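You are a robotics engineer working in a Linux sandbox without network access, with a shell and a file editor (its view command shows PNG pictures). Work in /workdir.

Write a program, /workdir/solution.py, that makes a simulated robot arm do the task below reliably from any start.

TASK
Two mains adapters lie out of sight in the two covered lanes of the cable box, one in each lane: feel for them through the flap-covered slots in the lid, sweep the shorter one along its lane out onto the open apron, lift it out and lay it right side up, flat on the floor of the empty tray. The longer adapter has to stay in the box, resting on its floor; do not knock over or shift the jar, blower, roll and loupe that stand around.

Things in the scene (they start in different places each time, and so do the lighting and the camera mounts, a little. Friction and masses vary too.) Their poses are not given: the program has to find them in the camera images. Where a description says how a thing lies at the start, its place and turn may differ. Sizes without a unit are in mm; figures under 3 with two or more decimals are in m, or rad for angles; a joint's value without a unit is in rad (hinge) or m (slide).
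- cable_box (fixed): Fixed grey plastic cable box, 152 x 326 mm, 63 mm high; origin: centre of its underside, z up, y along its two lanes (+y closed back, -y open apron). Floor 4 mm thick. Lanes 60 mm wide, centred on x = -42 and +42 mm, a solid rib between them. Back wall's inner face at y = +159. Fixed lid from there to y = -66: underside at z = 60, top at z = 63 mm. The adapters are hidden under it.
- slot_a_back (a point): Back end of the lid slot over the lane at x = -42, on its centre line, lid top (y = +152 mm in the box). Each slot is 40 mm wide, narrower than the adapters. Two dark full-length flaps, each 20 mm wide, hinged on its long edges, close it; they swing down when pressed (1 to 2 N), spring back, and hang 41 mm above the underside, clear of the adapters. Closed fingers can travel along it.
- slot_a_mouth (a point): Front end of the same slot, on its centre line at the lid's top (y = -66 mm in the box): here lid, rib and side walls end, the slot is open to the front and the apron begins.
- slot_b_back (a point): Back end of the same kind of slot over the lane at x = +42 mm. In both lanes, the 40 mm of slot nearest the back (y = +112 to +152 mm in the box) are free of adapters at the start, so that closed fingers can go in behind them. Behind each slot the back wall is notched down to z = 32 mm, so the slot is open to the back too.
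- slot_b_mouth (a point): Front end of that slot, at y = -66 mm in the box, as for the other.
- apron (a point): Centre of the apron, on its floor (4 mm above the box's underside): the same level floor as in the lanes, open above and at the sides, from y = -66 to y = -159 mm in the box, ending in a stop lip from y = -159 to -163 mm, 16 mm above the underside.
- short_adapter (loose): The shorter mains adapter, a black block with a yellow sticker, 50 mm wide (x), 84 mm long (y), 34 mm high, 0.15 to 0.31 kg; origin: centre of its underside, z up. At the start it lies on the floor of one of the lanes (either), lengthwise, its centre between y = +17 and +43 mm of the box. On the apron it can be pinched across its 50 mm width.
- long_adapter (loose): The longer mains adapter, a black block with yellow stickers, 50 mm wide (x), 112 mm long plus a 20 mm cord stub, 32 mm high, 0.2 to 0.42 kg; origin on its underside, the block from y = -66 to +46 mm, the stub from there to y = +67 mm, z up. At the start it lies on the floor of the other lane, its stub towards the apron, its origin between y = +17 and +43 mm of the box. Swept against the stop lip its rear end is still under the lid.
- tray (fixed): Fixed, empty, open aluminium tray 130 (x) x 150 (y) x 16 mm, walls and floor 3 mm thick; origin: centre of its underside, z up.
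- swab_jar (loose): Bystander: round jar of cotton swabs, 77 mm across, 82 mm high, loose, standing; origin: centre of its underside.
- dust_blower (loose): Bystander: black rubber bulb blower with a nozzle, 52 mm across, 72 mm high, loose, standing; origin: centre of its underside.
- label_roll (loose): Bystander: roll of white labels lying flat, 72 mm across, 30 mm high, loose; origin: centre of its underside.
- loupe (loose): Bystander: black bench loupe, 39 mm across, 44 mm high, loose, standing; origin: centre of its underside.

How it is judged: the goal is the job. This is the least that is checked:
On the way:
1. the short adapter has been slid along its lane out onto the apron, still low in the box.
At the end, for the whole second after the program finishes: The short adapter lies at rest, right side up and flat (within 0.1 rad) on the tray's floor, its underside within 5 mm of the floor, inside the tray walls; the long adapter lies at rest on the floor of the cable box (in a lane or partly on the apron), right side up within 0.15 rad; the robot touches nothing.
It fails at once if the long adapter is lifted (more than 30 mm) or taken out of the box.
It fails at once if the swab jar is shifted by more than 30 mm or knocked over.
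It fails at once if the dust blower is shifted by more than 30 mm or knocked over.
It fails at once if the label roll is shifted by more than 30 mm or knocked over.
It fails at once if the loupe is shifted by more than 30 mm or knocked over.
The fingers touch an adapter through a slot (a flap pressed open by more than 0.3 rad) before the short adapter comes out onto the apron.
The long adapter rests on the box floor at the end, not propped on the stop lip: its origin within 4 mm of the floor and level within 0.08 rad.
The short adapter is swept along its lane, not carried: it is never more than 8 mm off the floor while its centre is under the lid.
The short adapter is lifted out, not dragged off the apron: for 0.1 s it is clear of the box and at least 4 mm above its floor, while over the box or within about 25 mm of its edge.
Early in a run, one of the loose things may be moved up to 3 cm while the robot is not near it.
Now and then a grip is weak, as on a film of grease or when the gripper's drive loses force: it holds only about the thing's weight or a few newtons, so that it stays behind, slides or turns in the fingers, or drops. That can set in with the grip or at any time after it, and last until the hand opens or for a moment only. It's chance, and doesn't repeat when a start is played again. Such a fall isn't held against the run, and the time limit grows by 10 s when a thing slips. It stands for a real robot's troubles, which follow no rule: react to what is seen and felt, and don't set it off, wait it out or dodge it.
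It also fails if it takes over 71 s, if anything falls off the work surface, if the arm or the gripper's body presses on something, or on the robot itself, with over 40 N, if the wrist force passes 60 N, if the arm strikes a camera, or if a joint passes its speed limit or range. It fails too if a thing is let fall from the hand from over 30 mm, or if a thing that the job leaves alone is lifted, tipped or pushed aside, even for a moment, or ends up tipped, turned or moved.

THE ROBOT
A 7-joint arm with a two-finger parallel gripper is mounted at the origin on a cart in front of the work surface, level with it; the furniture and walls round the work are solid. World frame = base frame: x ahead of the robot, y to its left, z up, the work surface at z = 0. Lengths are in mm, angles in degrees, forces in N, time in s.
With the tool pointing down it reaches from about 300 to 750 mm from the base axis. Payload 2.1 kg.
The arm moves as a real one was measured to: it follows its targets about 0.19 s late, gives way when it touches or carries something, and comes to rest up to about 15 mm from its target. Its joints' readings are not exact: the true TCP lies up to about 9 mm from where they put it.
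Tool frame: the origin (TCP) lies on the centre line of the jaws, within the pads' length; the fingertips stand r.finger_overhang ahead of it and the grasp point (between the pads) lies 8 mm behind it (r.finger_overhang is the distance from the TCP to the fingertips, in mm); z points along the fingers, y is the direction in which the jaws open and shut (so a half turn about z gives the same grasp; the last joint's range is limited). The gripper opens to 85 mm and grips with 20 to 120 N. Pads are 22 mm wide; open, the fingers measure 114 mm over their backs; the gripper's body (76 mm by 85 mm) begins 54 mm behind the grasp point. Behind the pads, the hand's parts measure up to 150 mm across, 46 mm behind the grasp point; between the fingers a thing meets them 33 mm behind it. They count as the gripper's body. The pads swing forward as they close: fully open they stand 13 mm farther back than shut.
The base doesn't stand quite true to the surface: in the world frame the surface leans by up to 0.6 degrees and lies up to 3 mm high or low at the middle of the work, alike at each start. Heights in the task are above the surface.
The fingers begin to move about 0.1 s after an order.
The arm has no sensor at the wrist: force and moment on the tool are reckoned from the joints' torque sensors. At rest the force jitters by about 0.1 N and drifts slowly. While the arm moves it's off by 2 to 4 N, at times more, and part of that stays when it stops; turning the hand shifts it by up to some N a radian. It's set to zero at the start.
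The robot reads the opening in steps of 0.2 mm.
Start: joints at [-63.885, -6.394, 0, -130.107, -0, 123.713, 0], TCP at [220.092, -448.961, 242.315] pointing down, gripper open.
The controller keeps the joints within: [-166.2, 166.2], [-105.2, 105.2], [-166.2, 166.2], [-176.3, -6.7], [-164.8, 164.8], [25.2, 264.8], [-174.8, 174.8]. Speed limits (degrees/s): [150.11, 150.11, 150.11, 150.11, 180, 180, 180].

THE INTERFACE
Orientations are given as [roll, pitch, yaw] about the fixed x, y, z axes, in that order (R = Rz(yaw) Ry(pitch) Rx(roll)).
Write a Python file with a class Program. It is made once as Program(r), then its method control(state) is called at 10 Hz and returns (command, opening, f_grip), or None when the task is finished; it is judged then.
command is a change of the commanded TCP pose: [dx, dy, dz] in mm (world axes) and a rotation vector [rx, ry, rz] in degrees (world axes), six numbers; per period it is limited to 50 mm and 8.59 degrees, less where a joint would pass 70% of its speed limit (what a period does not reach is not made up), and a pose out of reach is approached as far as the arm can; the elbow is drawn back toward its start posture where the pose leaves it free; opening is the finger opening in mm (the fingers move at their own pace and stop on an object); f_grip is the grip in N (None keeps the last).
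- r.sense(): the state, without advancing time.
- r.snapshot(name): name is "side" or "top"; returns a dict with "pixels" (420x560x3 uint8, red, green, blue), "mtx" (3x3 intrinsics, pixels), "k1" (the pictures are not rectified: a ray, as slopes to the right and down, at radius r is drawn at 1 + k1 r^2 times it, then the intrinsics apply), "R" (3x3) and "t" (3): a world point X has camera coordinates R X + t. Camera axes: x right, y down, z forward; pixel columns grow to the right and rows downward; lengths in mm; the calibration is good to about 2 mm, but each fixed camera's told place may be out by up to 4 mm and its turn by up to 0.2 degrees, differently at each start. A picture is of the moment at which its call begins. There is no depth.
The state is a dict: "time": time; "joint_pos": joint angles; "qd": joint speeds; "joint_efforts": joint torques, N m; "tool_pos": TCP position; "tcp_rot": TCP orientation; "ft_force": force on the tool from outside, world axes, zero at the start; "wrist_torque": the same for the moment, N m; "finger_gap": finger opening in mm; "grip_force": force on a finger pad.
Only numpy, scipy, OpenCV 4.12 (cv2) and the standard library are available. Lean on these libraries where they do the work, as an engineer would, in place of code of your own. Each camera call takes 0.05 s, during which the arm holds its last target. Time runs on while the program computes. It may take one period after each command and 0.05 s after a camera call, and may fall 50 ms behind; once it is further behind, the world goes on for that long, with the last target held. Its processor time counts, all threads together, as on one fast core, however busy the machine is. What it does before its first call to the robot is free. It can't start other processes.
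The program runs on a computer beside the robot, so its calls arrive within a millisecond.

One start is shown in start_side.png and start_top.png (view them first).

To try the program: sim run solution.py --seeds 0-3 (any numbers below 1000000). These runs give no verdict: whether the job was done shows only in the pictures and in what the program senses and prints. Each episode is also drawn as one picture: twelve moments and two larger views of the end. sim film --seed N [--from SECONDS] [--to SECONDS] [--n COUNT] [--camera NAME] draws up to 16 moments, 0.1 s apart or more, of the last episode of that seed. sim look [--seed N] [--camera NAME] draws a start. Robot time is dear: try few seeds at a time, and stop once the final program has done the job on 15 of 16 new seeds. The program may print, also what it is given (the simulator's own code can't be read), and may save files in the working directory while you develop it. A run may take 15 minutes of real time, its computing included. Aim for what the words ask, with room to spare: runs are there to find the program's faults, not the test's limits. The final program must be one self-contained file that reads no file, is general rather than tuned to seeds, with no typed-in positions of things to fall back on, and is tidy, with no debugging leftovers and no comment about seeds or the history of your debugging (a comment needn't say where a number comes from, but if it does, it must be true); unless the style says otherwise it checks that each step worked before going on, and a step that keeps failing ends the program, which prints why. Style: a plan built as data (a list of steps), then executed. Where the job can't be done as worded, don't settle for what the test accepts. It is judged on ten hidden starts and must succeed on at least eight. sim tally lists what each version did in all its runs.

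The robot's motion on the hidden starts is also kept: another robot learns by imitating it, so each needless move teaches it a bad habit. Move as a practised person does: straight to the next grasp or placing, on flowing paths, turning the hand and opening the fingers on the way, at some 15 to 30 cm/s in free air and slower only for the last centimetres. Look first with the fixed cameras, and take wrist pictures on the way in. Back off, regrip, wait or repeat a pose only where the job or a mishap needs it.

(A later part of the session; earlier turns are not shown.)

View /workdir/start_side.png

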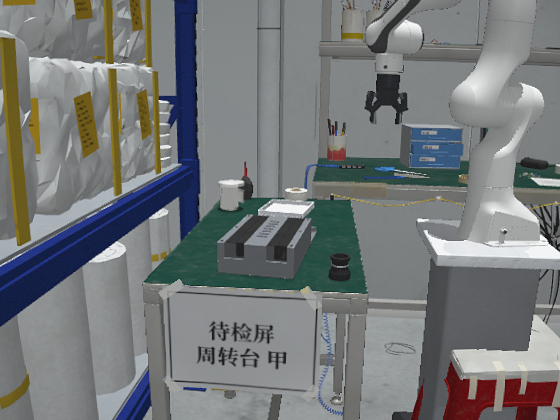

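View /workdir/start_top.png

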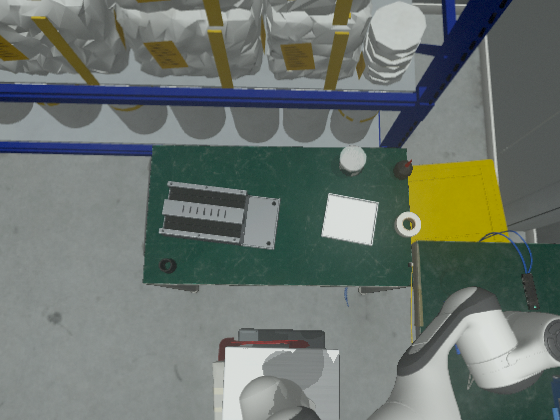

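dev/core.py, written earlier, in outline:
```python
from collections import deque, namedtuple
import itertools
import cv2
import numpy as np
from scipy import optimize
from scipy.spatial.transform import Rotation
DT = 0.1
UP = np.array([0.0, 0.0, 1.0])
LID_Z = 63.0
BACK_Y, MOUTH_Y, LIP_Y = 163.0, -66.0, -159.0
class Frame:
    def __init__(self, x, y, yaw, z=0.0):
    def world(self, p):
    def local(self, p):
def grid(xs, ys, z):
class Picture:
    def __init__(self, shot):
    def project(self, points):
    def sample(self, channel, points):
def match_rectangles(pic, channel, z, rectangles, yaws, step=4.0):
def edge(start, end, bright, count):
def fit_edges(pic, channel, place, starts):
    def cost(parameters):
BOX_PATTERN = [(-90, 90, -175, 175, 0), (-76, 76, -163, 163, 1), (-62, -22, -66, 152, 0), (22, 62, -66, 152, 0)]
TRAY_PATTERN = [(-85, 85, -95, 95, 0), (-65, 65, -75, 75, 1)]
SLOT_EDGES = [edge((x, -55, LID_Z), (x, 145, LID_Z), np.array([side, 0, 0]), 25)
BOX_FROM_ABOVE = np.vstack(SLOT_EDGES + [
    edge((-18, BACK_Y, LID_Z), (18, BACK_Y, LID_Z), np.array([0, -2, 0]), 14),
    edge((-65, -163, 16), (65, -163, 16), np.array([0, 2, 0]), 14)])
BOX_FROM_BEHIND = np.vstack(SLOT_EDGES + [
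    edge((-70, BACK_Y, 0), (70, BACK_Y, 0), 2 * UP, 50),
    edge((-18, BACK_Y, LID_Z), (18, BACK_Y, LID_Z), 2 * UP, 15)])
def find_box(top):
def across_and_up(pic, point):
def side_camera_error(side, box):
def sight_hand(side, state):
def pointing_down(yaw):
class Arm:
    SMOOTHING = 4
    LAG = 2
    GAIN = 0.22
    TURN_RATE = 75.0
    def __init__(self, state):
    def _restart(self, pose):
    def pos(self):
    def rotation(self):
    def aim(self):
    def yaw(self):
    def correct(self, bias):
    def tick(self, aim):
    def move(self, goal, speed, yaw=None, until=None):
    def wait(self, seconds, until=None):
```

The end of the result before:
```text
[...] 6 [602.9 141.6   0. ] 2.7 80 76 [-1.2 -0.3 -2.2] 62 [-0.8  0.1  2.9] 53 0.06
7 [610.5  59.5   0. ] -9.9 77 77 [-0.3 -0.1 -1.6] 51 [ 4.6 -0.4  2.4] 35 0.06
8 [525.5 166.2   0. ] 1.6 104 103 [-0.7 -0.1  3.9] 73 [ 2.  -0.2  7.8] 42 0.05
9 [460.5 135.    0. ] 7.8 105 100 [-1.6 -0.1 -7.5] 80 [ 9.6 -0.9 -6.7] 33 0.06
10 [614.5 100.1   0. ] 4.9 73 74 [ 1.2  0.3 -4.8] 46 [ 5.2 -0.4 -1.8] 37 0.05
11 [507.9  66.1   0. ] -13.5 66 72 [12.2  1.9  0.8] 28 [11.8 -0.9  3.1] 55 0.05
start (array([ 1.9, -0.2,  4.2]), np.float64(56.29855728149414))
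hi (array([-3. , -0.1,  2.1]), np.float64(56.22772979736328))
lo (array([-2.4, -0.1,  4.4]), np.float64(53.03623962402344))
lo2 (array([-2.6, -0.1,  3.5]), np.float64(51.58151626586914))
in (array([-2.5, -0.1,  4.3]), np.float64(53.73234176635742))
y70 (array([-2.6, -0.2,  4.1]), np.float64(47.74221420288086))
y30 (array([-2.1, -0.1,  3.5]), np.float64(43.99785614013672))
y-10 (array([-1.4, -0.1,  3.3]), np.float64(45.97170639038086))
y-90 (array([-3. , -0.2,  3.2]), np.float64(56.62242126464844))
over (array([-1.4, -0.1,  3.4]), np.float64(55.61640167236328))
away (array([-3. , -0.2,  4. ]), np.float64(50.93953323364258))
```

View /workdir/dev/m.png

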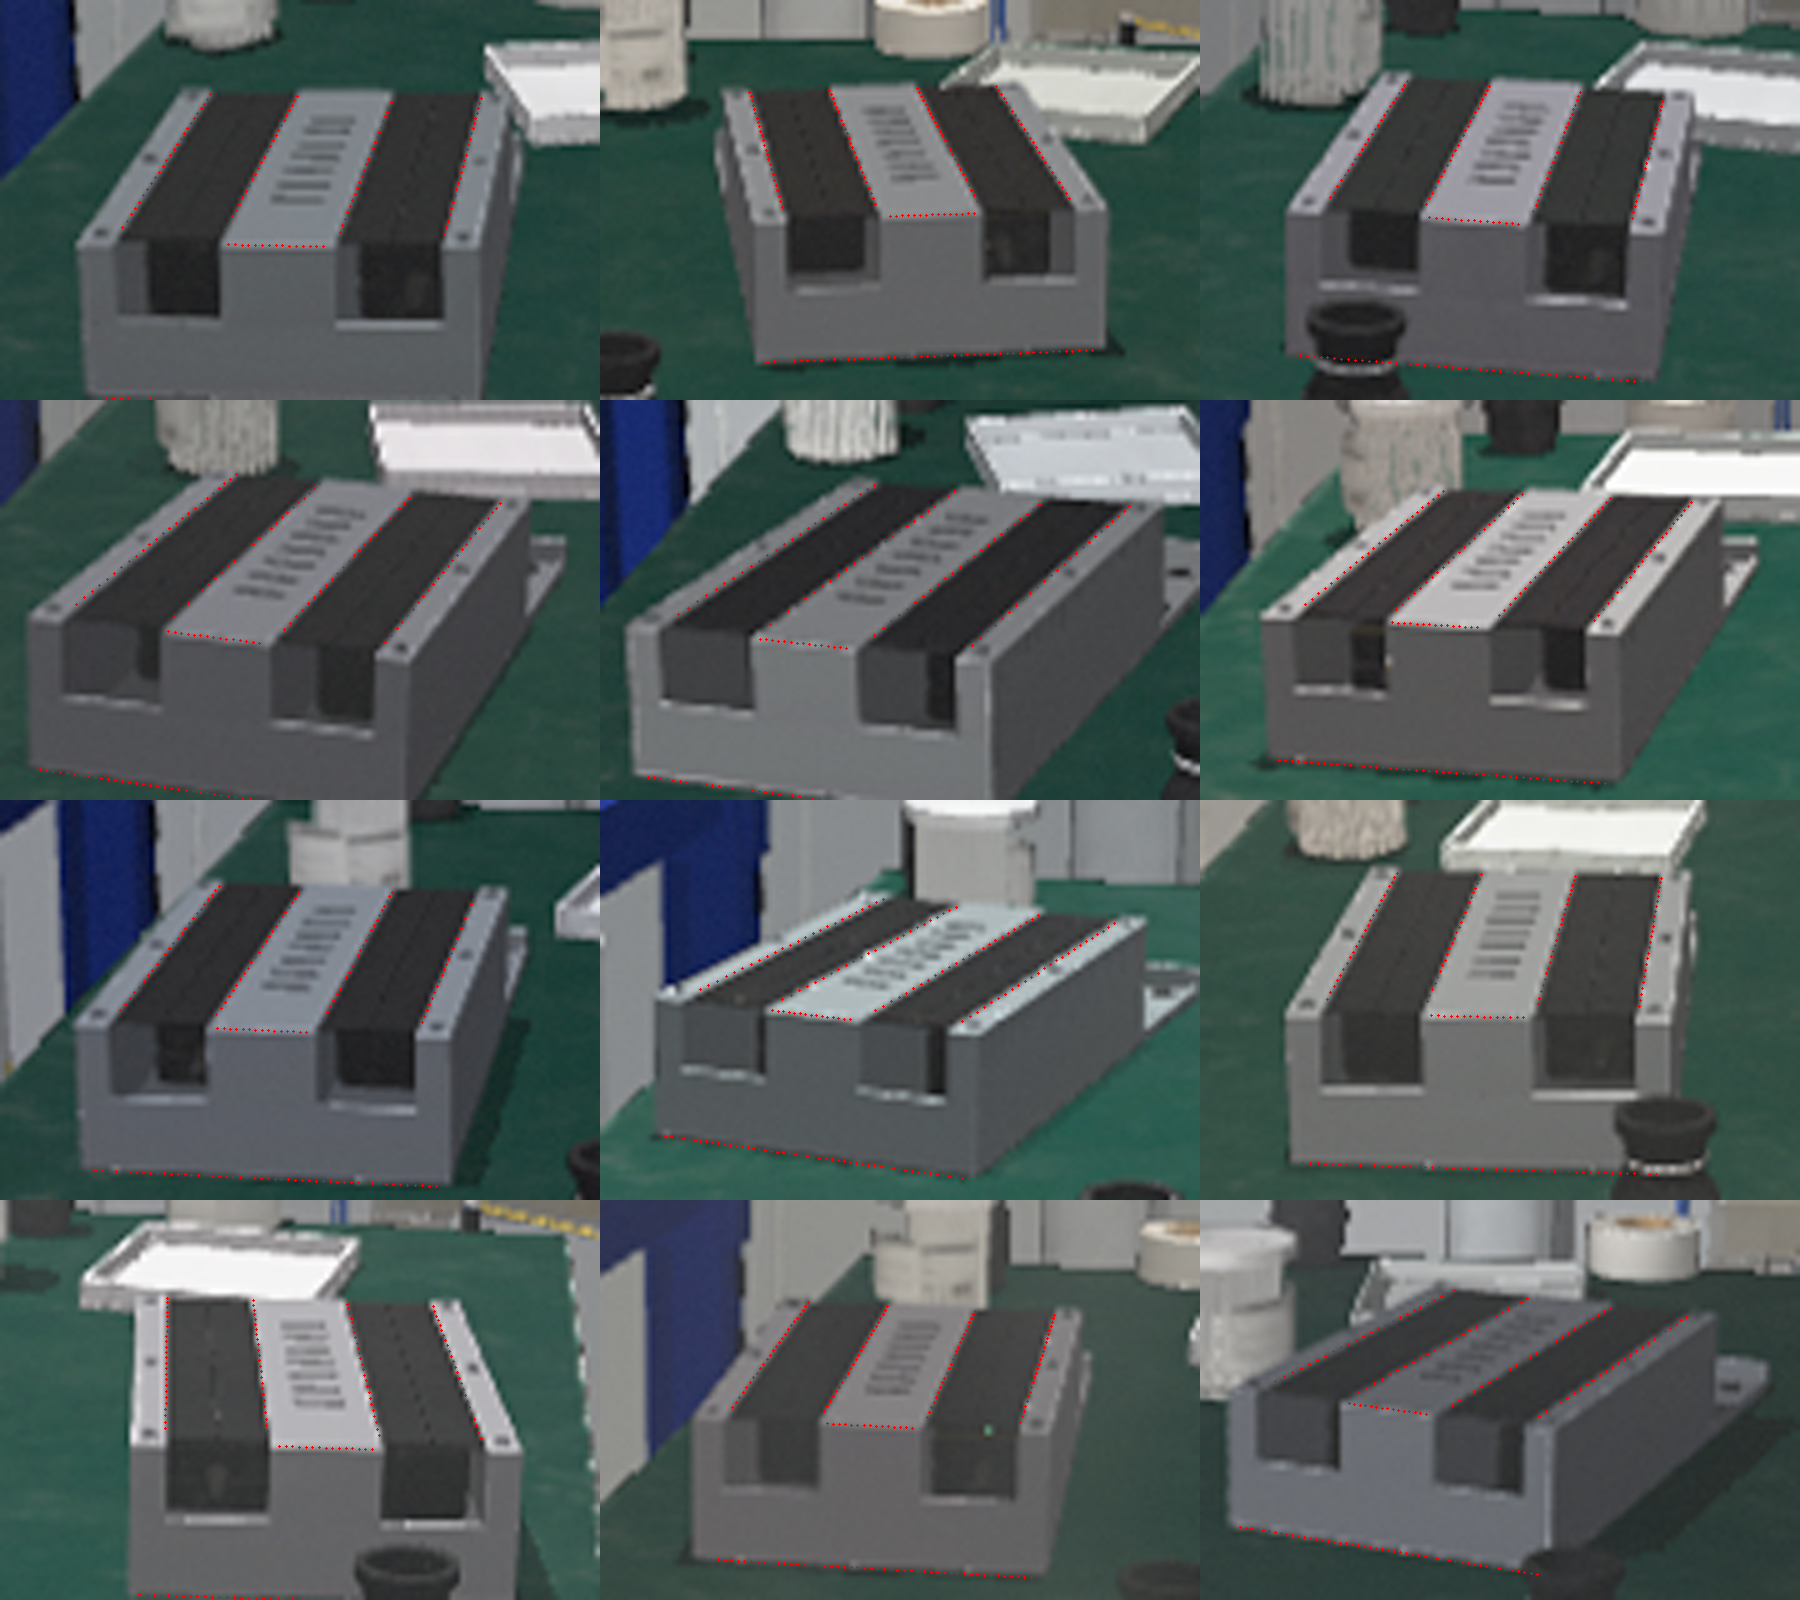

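```bash
cd /workdir; cp dev/core.py dev/exp2.py; cat >> dev/exp2.py <<'E'
import pickle,glob
np.set_printoptions(precision=1,suppress=True,linewidth=200)
class Program:
    def __init__(s,r):
        s.r=r; s.shots=[]; s.log=[]
        top=s.snap('start','top'); side=s.snap('start','side')
        s.box,_,_=find_box(top); s.err,_=side_camera_error(side,s.box); s.arm=Arm(r.sense()); s.g=s.run()
    def snap(s,n,c):
        s.st=s.r.sense(); sh=s.r.snapshot(c); s.shots.append((n,c,s.st,sh)); return Picture(sh)
    def sight(s,use):
        p=s.snap('sight','side'); h,c=sight_hand(p,s.st); print('sight',s.box.local(s.st['tool_pos']),h-s.err,round(c))
        if use: s.arm.correct(h-s.err)
    def run(s):
        a=s.arm; W=s.box.world; yaw=s.box.yaw; a.opening=0
        yield from a.move(W([-42,90,135]),280,yaw); s.sight(1)
        for x in (-42,42):
            yield from a.move(W([x,132,105]),180); 
            yield from a.move(W([x,132,84]),70); yield from a.wait(.3); s.sight(0)
            print('gate',s.box.local(a.pos)-[x,132,84]); f=a.state['ft_force'][2]
            hit=yield from a.move(W([x,132,36]),60,until=lambda:a.state['ft_force'][2]-f>10)
            yield from a.wait(.4); print('in',hit,s.box.local(a.pos)-[x,132,36]); s.snap('in','top')
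            yield from a.move(W([x,45,36]),60); yield from a.wait(.4); s.snap('pushed','top');s.snap('pushed','side')
            yield from a.move(W([x,60,36]),80); yield from a.move(W([x,75,100]),150)
        yield from a.wait(.5)
    def control(s,st):
        a=s.arm; a.state=st; s.log.append((st,a.pos,a.path[0].copy(),a.trim.copy()))
        d=next(s.g,None)
        if d is None: pickle.dump(((*s.box.origin[:2],s.box.yaw),s.log,s.shots),open('/workdir/dev/e2_%d.pkl'%len(glob.glob('/workdir/dev/e2_*')),'wb'))
        return d
E
for s in 2 7 11; do sim run dev/exp2.py --seeds $s-$s; done
cat > dev/a5.py <<'E'
import sys,pickle; sys.path.insert(0,'dev')
from core import *
np.set_printoptions(precision=1,suppress=True,linewidth=200)
rows=[]
for k in range(3):
  pose,log,shots=pickle.load(open(f'dev/e2_{k}.pkl','rb')); B=Frame(*pose);L=[]
  for n,c,st,t in shots:
   if n in('in','pushed') and c=='top':
    p=Picture(t); x=42*np.sign(B.local(st['tool_pos'])[0]); g=B.world(grid(np.arange(x+50,x-50,-1/2.),np.arange(150,-170,-1/2.),37))
    im=(255*(p.sample(t['pixels'],g)/255)**.7).astype('u1')
    for y in range(-160,150,20): cv2.line(im,(int((150-y)*2),0),(int((150-y)*2),15),(255,0,0)); cv2.putText(im,str(y),(int((150-y)*2)-10,28),0,.4,(255,0,0))
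    cv2.putText(im,n+' %.1f'%B.local(st['tool_pos'])[1],(5,60),0,.7,(255,0,0),2);L.append(im)
  rows.append(np.vstack(L))
  if k==1:
    for st,pos,due,trim in log: print('%.1f'%st['time'],B.local(pos),B.local(pos)-B.local(due[:3]),'T',trim@B.axes,'F',st['ft_force']@B.axes,'M',(st['wrist_torque']@B.axes*10))
cv2.imwrite('dev/m.png',np.hstack(rows)[...,::-1])
E
python3 dev/a5.py
```

View /workdir/dev/m.png

```text
seed 2: ran (14.55 s)
  peaks (forces smoothed over 0.04 s; joint_speed as a share of its limit): {'wrist_N': 42.89, 'joint_speed': 0.46}
  printed:
    sight [-59.8  -4.  149.2] [1.5 0.2 4.6] 61
    sight [-42.1 128.5  80.7] [0.8 0.1 5.9] 59
    gate [ 1.3 -3.1  1.3]
    in False [0.1 1.3 1.5]
    sight [ 53.2 152.2 117.5] [1.6 0.4 6.4] 56
    gate [12.7 20.6 38.2]
    in False [-1.9 -3.9  1.4]
seed 2 drawn, picture: /workdir/pics/film_14_2.png
1 run
seed 7: ran (14.15 s)
  peaks (forces smoothed over 0.04 s; joint_speed as a share of its limit): {'wrist_N': 44.95, 'joint_speed': 0.44}
  printed:
    sight [-77.5  -3.8 151.3] [-0.1  0.   4.9] 38
    sight [-42.  127.9  82. ] [-0.2 -0.   5.6] 51
    gate [-0.1 -4.1  2.9]
    in False [0.5 1.5 1.1]
    sight [ 53.2 154.9 118. ] [1.  0.3 5.7] 54
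    gate [11.1 22.8 38.8]
    in False [-2.4 -3.   0.7]
seed 7 drawn, picture: /workdir/pics/film_15_7.png
1 run
seed 11: ran (14.15 s)
  peaks (forces smoothed over 0.04 s; joint_speed as a share of its limit): {'wrist_N': 42.27, 'joint_speed': 0.43}
  printed:
    sight [-63.   -9.1 153.2] [-7.3 -1.5  2.5] 36
    sight [-34.1 134.3  82.4] [-7.8 -1.3  5.4] 32
    gate [ 1.2 -0.9  0.9]
    in False [1.2 1.2 1.6]
    sight [ 60.9 160.3 119.3] [-7.8 -0.9  4.5] 32
    gate [12.2 25.1 37.8]
    in False [-1.6 -3.2  2.3]
seed 11 drawn, picture: /workdir/pics/film_16_11.png
1 run
0.1 [-297.1 -568.   241.1] [0. 0. 0.] T [0. 0. 0.] F [ 0.1  0.  -0.1] M [ 0.  -0.   0.1]
0.2 [-297.1 -568.   241.1] [-0.  0. -0.] T [0. 0. 0.] F [-0.  -0.   0.1] M [ 0.  -0.1 -0. ]
0.3 [-296.9 -567.1  240.4] [ 0.2  0.9 -0.6] T [0. 0. 0.] F [-0.4 -1.1  0.9] M [-1.1 -0.1 -0.4]
0.4 [-294.5 -562.1  237.8] [ 0.  -0.7 -2.2] T [ 0.  -0.1  0.1] F [-0.8 -1.6 -0.4] M [-1.6  0.9 -0.5]
0.5 [-288.7 -550.4  233.6] [ 0.7 -2.2 -4.3] T [-0.  -0.   0.5] F [-0.6 -1.4  0.9] M [-1.5 -0.3 -0.2]
0.6 [-279.  -531.5  229.2] [ 2.8 -3.  -5.5] T [-0.1  0.4  1.4] F [-1.3 -1.4 -0.7] M [-1.3  1.3 -0.2]
0.7 [-266.5 -506.   225.2] [ 5.1 -3.8 -5.2] T [-0.6  1.   2.5] F [-1.  -0.2  0.2] M [-0.3  0.5  0.1]
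0.8 [-254.1 -477.3  222.3] [ 7.2 -1.4 -4. ] T [-1.7  1.8  3.6] F [ 0.  -0.5 -1.3] M [-0.6  0.5 -0.3]
0.9 [-243.4 -448.1  219.9] [ 7.7  1.5 -2.1] T [-3.2  2.1  4.4] F [ 0.  -0.4  0.2] M [-0.7 -0.4 -0.4]
1.0 [-234.5 -419.7  217.5] [ 6.4  3.6 -0.2] T [-4.8  1.8  4.8] F [0.5 0.1 0.5] M [ 0.1 -1.  -0.1]
1.1 [-226.8 -392.4  214.7] [4.  4.5 1.2] T [-6.2  1.1  4.8] F [ 0.1 -0.4  0.1] M [-0.6 -0.3 -0.4]
1.2 [-219.3 -366.1  211.3] [1.2 4.5 2.1] T [-7.   0.2  4.6] F [-0.6 -0.2 -0.4] M [-0.2  1.1 -0.2]
1.3 [-211.5 -340.4  207.3] [-1.2  3.9  2.3] T [-7.2 -0.8  4.2] F [-0.6  0.2  0.7] M [0.5 0.2 0.1]
1.4 [-203.1 -314.9  203. ] [-3.   3.   2.3] T [-7.  -1.6  3.7] F [-0.9 -0.1 -0.6] M [ 0.   1.4 -0. ]
1.5 [-194.7 -289.6  199.3] [-4.8  2.1  2.8] T [-6.5 -2.2  3.3] F [-1.1 -0.3  0.3] M [-0.1  1.2 -0.2]
1.6 [-186.2 -264.2  196.5] [-6.4  1.1  4.2] T [-5.5 -2.6  2.8] F [-1.7 -1.3 -0.2] M [-1.1  2.1 -0.6]
1.7 [-177.6 -238.9  192.8] [-8.1  0.   4.8] T [-4.2 -2.7  1.9] F [-0.3 -0.9  0.5] M [-0.7  0.5 -0.6]
1.8 [-169.4 -213.2  187.7] [-10.1  -0.5   3.9] T [-2.5 -2.7  0.9] F [-1.3 -0.1 -0.1] M [0.5 1.9 0.2]
1.9 [-160.  -186.7  182.7] [-10.9  -0.4   3.2] T [-0.3 -2.5  0.1] F [-0.6  0.4 -0.2] M [0.7 1.1 0.2]
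2.0 [-149.4 -159.8  178.1] [-10.4   0.3   2.8] T [ 2.  -2.4 -0.5] F [-0.8  0.5  0.2] M [1.  1.4 0.4]
2.1 [-137.9 -133.8  173.9] [-9.2 -0.1  2.8] T [ 4.2 -2.4 -1.1] F [-2.4 -0.1 -0.5] M [-0.   3.4  0.4]
2.2 [-126.  -108.2  169.6] [-7.5 -0.8  2.8] T [ 6.2 -2.3 -1.6] F [-1.8 -1.  -0. ] M [-0.9  2.4 -0.2]
2.3 [-114.1  -82.7  165.2] [-5.7 -1.6  2.7] T [ 7.8 -2.1 -2.2] F [-0.  -0.6  0. ] M [-0.5  0.3 -0.4]
2.4 [-102.   -57.   160.7] [-3.9 -2.2  2.4] T [ 9.  -1.8 -2.7] F [-1.5 -0.   0.9] M [0.3 1.7 0.5]
2.5 [-89.7 -30.8 156.1] [-1.8 -2.4  2. ] T [ 9.8 -1.4 -3.1] F [-1.4  0.2  1.4] M [0.7 1.6 0.6]
2.6 [-77.5  -3.8 151.3] [ 0.2 -1.7  1.4] T [10.1 -0.9 -3.5] F [-1.3 -0.4 -0. ] M [-0.3  2.1  0.5]
2.8 [-61.1  37.1 148.5] [ 6.5 12.9 -2. ] T [10.1 -0.6 -3.8] F [-1.5  1.1  1. ] M [1.4 2.1 0.9]
2.9 [-53.7  57.8 142. ] [ 3.7  7.3 -4.3] T [ 8.7 -3.4 -3.4] F [-0.6  0.2  0.7] M [0.1 1.1 0.3]
3.0 [-47.8  75.8 134.2] [ 1.9  2.  -1.5] T [ 7.9 -4.9 -2.5] F [-0.3  0.   0.6] M [0.1 0.7 0.1]
3.0 [-43.7  92.4 125.8] [ 0.9 -1.6 -2.8] T [ 7.6 -5.3 -2.3] F [-0.5  0.3 -0.1] M [-0.   1.2  0.4]
3.1 [-41.7 106.8 116.7] [ 0.3 -4.2 -3.3] T [ 7.5 -5.  -1.7] F [-0.7  0.3  0. ] M [0.1 1.4 0.3]
3.2 [-41.7 117.4 107.4] [ 0.3 -4.1 -3.4] T [ 7.3 -4.1 -1.1] F [-1.3  0.8  0.2] M [1.  1.5 0.9]
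3.4 [-42.3 124.3  98.7] [-0.3 -4.2 -3.5] T [ 7.2 -3.3 -0.4] F [-1.2  0.2  0.3] M [0.2 1.4 0.3]
3.5 [-42.6 127.5  91.7] [-0.6 -4.5 -2.8] T [ 7.2 -2.5  0.3] F [-1.5  0.4  0.6] M [0.7 1.5 0.7]
3.5 [-42.1 127.9  86.9] [-0.1 -4.1 -2.3] T [ 7.3 -1.6  0.8] F [-2.2  0.5  0.6] M [1.1 2.3 1.2]
3.7 [-40.7 127.1  83.8] [ 1.3 -4.9 -2. ] T [ 7.3 -0.7  1.3] F [-2.4  0.2 -0.4] M [0.4 3.  1.1]
3.8 [-40.  126.9  83.4] [ 2.  -5.1 -0.6] T [7.1 0.3 1.7] F [-1.9 -0.5 -0.9] M [-0.8  3.   0.7]
3.9 [-39.7 126.7  82.9] [ 2.3 -5.3  0.4] T [6.7 1.4 1.7] F [-2.1  0.7 -0.1] M [1.  2.8 1.3]
4.0 [-40.1 126.6  81.2] [ 1.9 -5.4  1.7] T [6.3 2.5 1.7] F [-1.4  1.   0.3] M [1.5 1.8 1.2]
4.1 [-40.4 127.4  77.7] [ 1.6 -4.6  2.7] T [5.9 3.6 1.4] F [-1.5  1.   1.2] M [2.  1.5 1.1]
4.2 [-40.5 128.2  72.5] [ 1.5 -3.8  3.5] T [5.7 4.6 0.9] F [-2.3 -1.4  3.6] M [-2.5  4.3  0.4]
4.3 [-40.2 128.5  68. ] [ 1.8 -3.5  5. ] T [5.4 5.4 0.2] F [-1.6 -1.2  4.8] M [-2.2  1.9  0.5]
4.4 [-39.3 129.2  63.6] [ 2.7 -2.8  6.6] T [ 5.1  6.1 -0.9] F [-1.4 -0.2  4.4] M [-1.1  1.8  1.1]
4.5 [-38.7 130.3  58.5] [ 3.3 -1.7  7.5] T [ 4.6  6.6 -2.3] F [-0.8  0.2  4.8] M [-0.2  0.8  0.9]
4.6 [-39.1 131.5  52.1] [ 2.9 -0.5  7.1] T [ 3.9  7.  -3.9] F [-1.2  0.5  2.5] M [0.8 0.9 1. ]
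4.7 [-40.4 132.7  44.2] [1.6 0.7 3.7] T [ 3.4  7.  -5.3] F [-1.3  0.6  2.5] M [1.2 0.6 1.2]
4.8 [-41.5 133.5  37.1] [ 0.5  1.5 -0.4] T [ 3.1  6.9 -6.1] F [-1.4 -0.2  3.1] M [0.8 0.3 0.7]
5.0 [-42.2 134.   31.6] [-0.2  2.  -4.4] T [ 3.   6.7 -6.1] F [-0.6  0.   1.8] M [0.4 0.2 0.5]
5.0 [-42.  133.9  31.2] [-0.   1.9 -4.8] T [ 3.1  6.3 -5.2] F [-1.   0.2  2.5] M [1.1 0.8 0.3]
5.2 [-41.6 133.7  31.1] [ 0.4  3.2 -4.9] T [ 3.1  6.  -4.2] F [-1.7  1.9  2.1] M [5.  2.  0.8]
5.2 [-41.1 133.2  31. ] [ 0.9  5.8 -5. ] T [ 3.1  5.3 -3.2] F [-2.5  2.4  0.9] M [6.3 3.6 0.9]
5.3 [-40.  130.9  30.6] [ 2.   8.2 -5.4] T [ 3.   4.1 -2.1] F [-2.4  2.7  1. ] M [6.2 3.4 1. ]
5.5 [-38.3 125.9  29.3] [ 3.7  9.4 -6.7] T [ 2.6  2.4 -1. ] F [-1.4  3.8  0.2] M [6.7 2.8 1.3]
5.5 [-36.9 119.1  28. ] [ 5.1  8.8 -8. ] T [1.8 0.4 0.4] F [-2.9  3.3  0.1] M [6.5 4.3 1.8]
5.7 [-36.4 111.7  27.7] [ 5.6  7.7 -8.3] T [ 0.8 -1.5  2.1] F [-0.8  2.5 -0.1] M [6.  1.3 0.4]
5.8 [-36.4 104.3  28.5] [ 5.6  6.5 -7.5] T [-0.4 -3.1  3.8] F [-1.3  3.9  0.6] M [8.1 1.1 1.4]
5.8 [-36.8  96.7  30.1] [ 5.2  5.1 -5.9] T [-1.6 -4.4  5.4] F [-1.6  4.2 -1.3] M [7.9 2.2 1.7]
6.0 [-37.4  89.2  32. ] [ 4.6  3.8 -4. ] T [-2.7 -5.5  6.6] F [-1.7  2.8 -0.8] M [6.3 1.8 1. ]
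6.0 [-38.3  82.4  33.7] [ 3.7  3.3 -2.3] T [-3.7 -6.2  7.5] F [-1.1  3.8 -0.9] M [9.1 0.5 1. ]
6.2 [-39.5  75.5  34.9] [ 2.5  2.5 -1.1] T [-4.4 -6.9  7.9] F [-1.1  4.5 -1.1] M [9.5 0.8 1.4]
6.2 [-40.6  68.4  35.8] [ 1.4  1.6 -0.2] T [-4.9 -7.4  8.1] F [-0.8  3.8 -0.6] M [8.7 0.3 0.9]
6.3 [-41.5  61.3  36.4] [0.5 0.8 0.4] T [-5.2 -7.6  8.1] F [-0.8  3.6 -0.2] M [ 8.9 -0.2  1. ]
6.5 [-41.9  54.9  36.9] [0.1 0.6 0.9] T [-5.3 -7.7  8.1] F [0.  3.6 0.3] M [ 9.1 -1.3  0.7]
6.5 [-42.2  49.8  37.3] [-0.2  0.2  1.3] T [-5.3 -7.8  7.9] F [-0.2  4.1  0.1] M [ 9.5 -1.   1.1]
6.7 [-42.5  46.7  37.5] [-0.5  0.1  1.5] T [-5.3 -7.8  7.7] F [1.  4.3 0.7] M [10.  -2.6  0.8]
6.8 [-42.7  45.4  37.6] [-0.7  0.4  1.6] T [-5.2 -7.8  7.5] F [ 0.7  4.4 -0.3] M [ 9.3 -2.3  1. ]
7.0 [-42.7  45.4  37.6] [-0.7  0.4  1.6] T [-5.1 -7.8  7.2] F [ 0.6  4.1 -0. ] M [ 8.7 -2.   0.9]
7.0 [-42.8  45.5  37.6] [-0.8 -1.4  1.6] T [-5.1 -7.8  6.9] F [0.3 2.8 0.1] M [ 5.5 -1.3  0.9]
7.2 [-42.8  45.9  37.9] [-0.8 -4.7  1.9] T [-4.9 -7.6  6.6] F [ 0.1  0.2 -1.1] M [-1.  -1.1  0.9]
7.2 [-42.7  46.5  38.6] [-0.7 -8.9 -1.4] T [-4.8 -6.7  6.2] F [-1.6 -1.8 -2.9] M [-5.4  3.1  0.9]
7.3 [-43.4  48.3  41.4] [ -1.4 -12.7  -6.6] T [-4.7 -4.8  6.5] F [-1.2 -1.8 -4.4] M [-5.7  2.9  0.5]
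7.5 [-45.9  51.8  48.8] [ -3.9 -13.8 -11.2] T [-4.5 -2.1  7.9] F [ -1.6  -3.8 -10.1] M [-12.6   2.3   0.7]
7.5 [-46.8  52.3  52.7] [ -4.8 -17.1 -23.3] T [-3.7  0.9 10.3] F [  2.1  -5.5 -24.3] M [-14.  -11.9   0.2]
7.7 [-46.5  52.5  53.1] [ -8.  -22.1 -35.1] T [-2.7  4.6 15.3] F [  0.6  -8.  -27.2] M [-21.   -7.5   0.6]
7.8 [-46.3  52.8  54.7] [-14.8 -28.4 -41.9] T [-1.   9.4 23. ] F [ -4.7 -12.2 -33.4] M [-31.6   2.    2. ]
7.8 [-45.6  53.1  55. ] [-24.6 -36.1 -46.2] T [ 2.2 15.5 25. ] F [-10.3 -17.8 -33.3] M [-44.6  15.7   2.9]
8.0 [-44.8  53.6  55. ] [-37.8 -45.2 -47.1] T [ 7.6 23.4 25. ] F [-18.6 -24.  -32.8] M [-58.6  33.6   4.9]
8.1 [-42.7  55.8  55.2] [-49.7 -52.5 -47.7] T [16.7 28.3 25. ] F [-23.9 -13.3 -17.8] M [-20.4  52.9  -0.9]
8.2 [-26.5  81.4  69.2] [-47.5 -36.4 -34.6] T [20.3 28.9 25. ] F [-31.9 -18.6 -15.9] M [-51.   84.4   0.4]
8.2 [-15.8 102.3  81. ] [-47.3 -22.6 -21.6] T [20.3 28.9 25. ] F [-8.1 -2.4 -5.2] M [-2.2  9.9  1. ]
8.3 [ 25.4 135.5 106.6] [-13.1   5.8   7.1] T [20.3 28.9 25. ] F [1.5 2.4 1.7] M [ 2.9 -1.7  0.5]
8.4 [ 46.  151.4 122.6] [ 4.  19.4 28.1] T [20.6 27.3 23.5] F [-0.6  1.5  1.6] M [0.8 1.7 0.7]
8.6 [ 53.1 154.8 122.8] [11.1 22.8 33.6] T [19.8 23.1 17.4] F [-1.2  0.1  2.8] M [0.6 1.4 0.6]
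8.7 [ 54.8 152.6 108.5] [12.8 20.6 22.8] T [17.4 18.1 10.1] F [-1.2  0.7  0.5] M [0.9 1.9 0.9]
8.8 [ 55.4 150.1  98.8] [13.4 18.1 14.8] T [14.6 13.7  5.1] F [-1.6  1.5 -0.3] M [1.5 2.5 1.5]
8.9 [ 55.5 147.   90.1] [13.5 15.   7.6] T [11.7  9.8  1.9] F [-1.   0.4  0.1] M [0.4 1.7 0.7]
9.0 [ 54.3 143.4  82.2] [12.3 11.4  2.7] T [8.8 6.5 0.3] F [-1.7  1.8  0.6] M [2.  2.2 1.8]
9.1 [ 52.1 139.9  74.8] [10.1  7.9 -0.2] T [ 6.2  4.1 -0.2] F [-1.   1.6 -0. ] M [2.5 1.5 1.3]
9.2 [ 51.7 139.5  70.7] [9.7 7.5 1.7] T [ 4.   2.5 -0.2] F [-1.1  1.7  5. ] M [ 4.1 -0.3  1.3]
9.3 [ 50.8 139.   68.1] [8.8 7.  5.1] T [ 1.9  0.9 -0.5] F [-1.   1.5  4.5] M [ 4.  -0.3  1. ]
9.4 [ 48.7 137.9  64.3] [6.7 5.9 7.3] T [ 0.  -0.6 -1.6] F [-0.9  2.4  4.2] M [ 5.4 -0.1  1.1]
9.5 [ 45.6 136.6  58.7] [3.6 4.6 7.7] T [-1.4 -1.8 -3.1] F [-1.7  2.5  5.8] M [5.7 1.1 1.7]
9.6 [ 42.9 134.4  51.9] [0.9 2.4 6.9] T [-2.1 -2.7 -4.7] F [-0.9  3.1  4.1] M [ 5.2 -0.3  1.7]
9.7 [ 40.7 131.3  43.8] [-1.3 -0.7  3.3] T [-2.3 -3.2 -6.2] F [-0.7  0.1  2.3] M [ 1.2 -0.4  0.5]
9.8 [ 39.6 129.   36.7] [-2.4 -3.  -0.8] T [-2.  -3.1 -6.8] F [-0.5  0.9  1.8] M [ 2.  -0.4  0.9]
9.9 [ 39.2 127.7  31.8] [-2.8 -4.3 -4.2] T [-1.6 -2.5 -6.7] F [-0.   1.4  3.5] M [ 3.1 -1.   0.8]
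10.1 [ 39.2 127.6  31.7] [-2.8 -4.4 -4.3] T [-1.  -1.7 -5.9] F [-0.3  1.8  3.3] M [ 3.5 -0.3  0.8]
10.2 [ 39.2 127.5  31.7] [-2.8 -2.9 -4.3] T [-0.4 -0.8 -5. ] F [-0.8  2.6  2.9] M [5.2 0.6 0.9]
10.2 [ 39.4 127.1  31.7] [-2.6 -0.3 -4.3] T [ 0.1 -0.2 -4.1] F [-0.5  3.8  0.4] M [ 7.7 -0.3  1.1]
10.3 [ 40.  125.8  31.7] [-2.   3.1 -4.3] T [ 0.6 -0.1 -3.2] F [-1.4  4.  -0.2] M [8.3 2.4 0.9]
10.4 [ 40.8 122.7  31.2] [-1.2  6.3 -4.8] T [ 1.  -0.7 -2.4] F [-2.5  5.2  0.2] M [9.4 3.7 2.2]
10.6 [ 42.4 116.9  30.4] [ 0.4  6.7 -5.6] T [ 1.2 -2.1 -1.4] F [-2.3  3.8 -0.2] M [7.1 3.9 1.4]
10.7 [ 44.2 109.3  29.2] [ 2.2  5.3 -6.8] T [ 1.2 -3.5 -0.2] F [-2.   3.1  0.7] M [6.5 3.  1.2]
10.8 [ 46.5 102.9  30.2] [ 4.5  5.1 -5.8] T [ 0.7 -4.5  1.2] F [-2.6  4.2  0.6] M [10.4  4.4  1.2]
10.8 [47.  96.6 31.5] [ 5.   5.  -4.5] T [-0.2 -5.6  2.5] F [-1.1  4.3 -0.2] M [9.2 1.4 0.9]
10.9 [46.8 88.8 31.5] [ 4.8  3.4 -4.5] T [-1.2 -6.6  3.4] F [-1.2  4.5 -0.3] M [9.1 1.7 1.4]
11.1 [46.4 80.8 31.6] [ 4.4  1.7 -4.4] T [-2.2 -7.3  4.3] F [-1.5  3.8 -0.9] M [8.1 1.9 1.3]
11.2 [45.8 73.1 31.9] [ 3.8  0.2 -4.1] T [-3.1 -7.6  5.2] F [-1.1  3.4 -0.3] M [8.  0.8 0.9]
11.2 [44.9 66.1 32.4] [ 2.9 -0.7 -3.6] T [-3.9 -7.7  6.1] F [-1.   3.4 -0.9] M [7.9 0.8 0.7]
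11.3 [44.1 59.7 33.3] [ 2.1 -0.9 -2.7] T [-4.5 -7.6  6.8] F [ 0.3  2.9 -1. ] M [ 7.3 -0.7 -0.1]
11.4 [43.2 54.  34.3] [ 1.2 -0.3 -1.7] T [-4.9 -7.4  7.3] F [-0.1  3.5 -1. ] M [ 8.1 -0.1  0.5]
11.6 [42.4 49.6 35.3] [ 0.4 -0.  -0.7] T [-5.  -7.4  7.6] F [-0.1  2.8 -1.1] M [ 7.4 -0.1  0.1]
11.7 [41.7 46.9 36.2] [-0.3  0.3  0.2] T [-5.1 -7.4  7.7] F [ 0.2  3.3 -0.3] M [ 8.3 -1.   0.3]
11.8 [40.9 45.5 36.9] [-1.1  0.5  0.9] T [-5.1 -7.4  7.7] F [ 0.1  3.1 -1.1] M [ 7.1 -1.2  0.7]
11.9 [40.9 45.5 36.9] [-1.1  0.5  0.9] T [-4.9 -7.5  7.6] F [-0.   3.1 -1. ] M [ 6.7 -0.8  0.6]
12.1 [40.9 45.5 37. ] [-1.1 -1.4  1. ] T [-4.7 -7.5  7.4] F [ 0.1  2.8 -1.1] M [ 6.1 -1.   0.7]
12.2 [40.9 45.9 37.2] [-1.1 -4.8  1.2] T [-4.6 -7.3  7.3] F [-0.  -0.  -2.5] M [-1.  -0.3  0.6]
12.2 [41.  46.4 38. ] [-1.  -8.9 -2. ] T [-4.4 -6.3  7.1] F [-1.4 -2.7 -4.5] M [-7.8  4.4  0.1]
12.3 [40.2 47.7 40.4] [ -1.8 -13.3  -7.6] T [-4.2 -4.5  7.5] F [-3.4 -3.3 -5.7] M [-8.7  7.4  0.7]
12.4 [37.6 49.8 46.6] [ -4.4 -15.9 -13.4] T [-3.9 -1.6  9.1] F [  0.6  -7.3 -20.6] M [-21.5  -7.8   0.2]
12.6 [37.4 49.8 48. ] [ -4.6 -19.6 -28. ] T [-3.   1.8 12. ] F [  2.8  -6.2 -25.3] M [-17.6 -13.4   0.4]
12.7 [37.3 50.  48.9] [ -4.7 -22.2 -39.1] T [-2.   6.  18.1] F [  4.   -6.7 -28.2] M [-19.7 -16.5   0.9]
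12.8 [37.3 50.1 50. ] [ -4.7 -24.  -46. ] T [-1.  10.8 25. ] F [  6.4  -7.3 -37.5] M [-20.9 -25.2   1.2]
12.8 [37.2 50.2 50.6] [ -4.8 -24.8 -49.4] T [-0. 16. 25.] F [  7.7  -9.  -44.9] M [-24.7 -30.    1.3]
```

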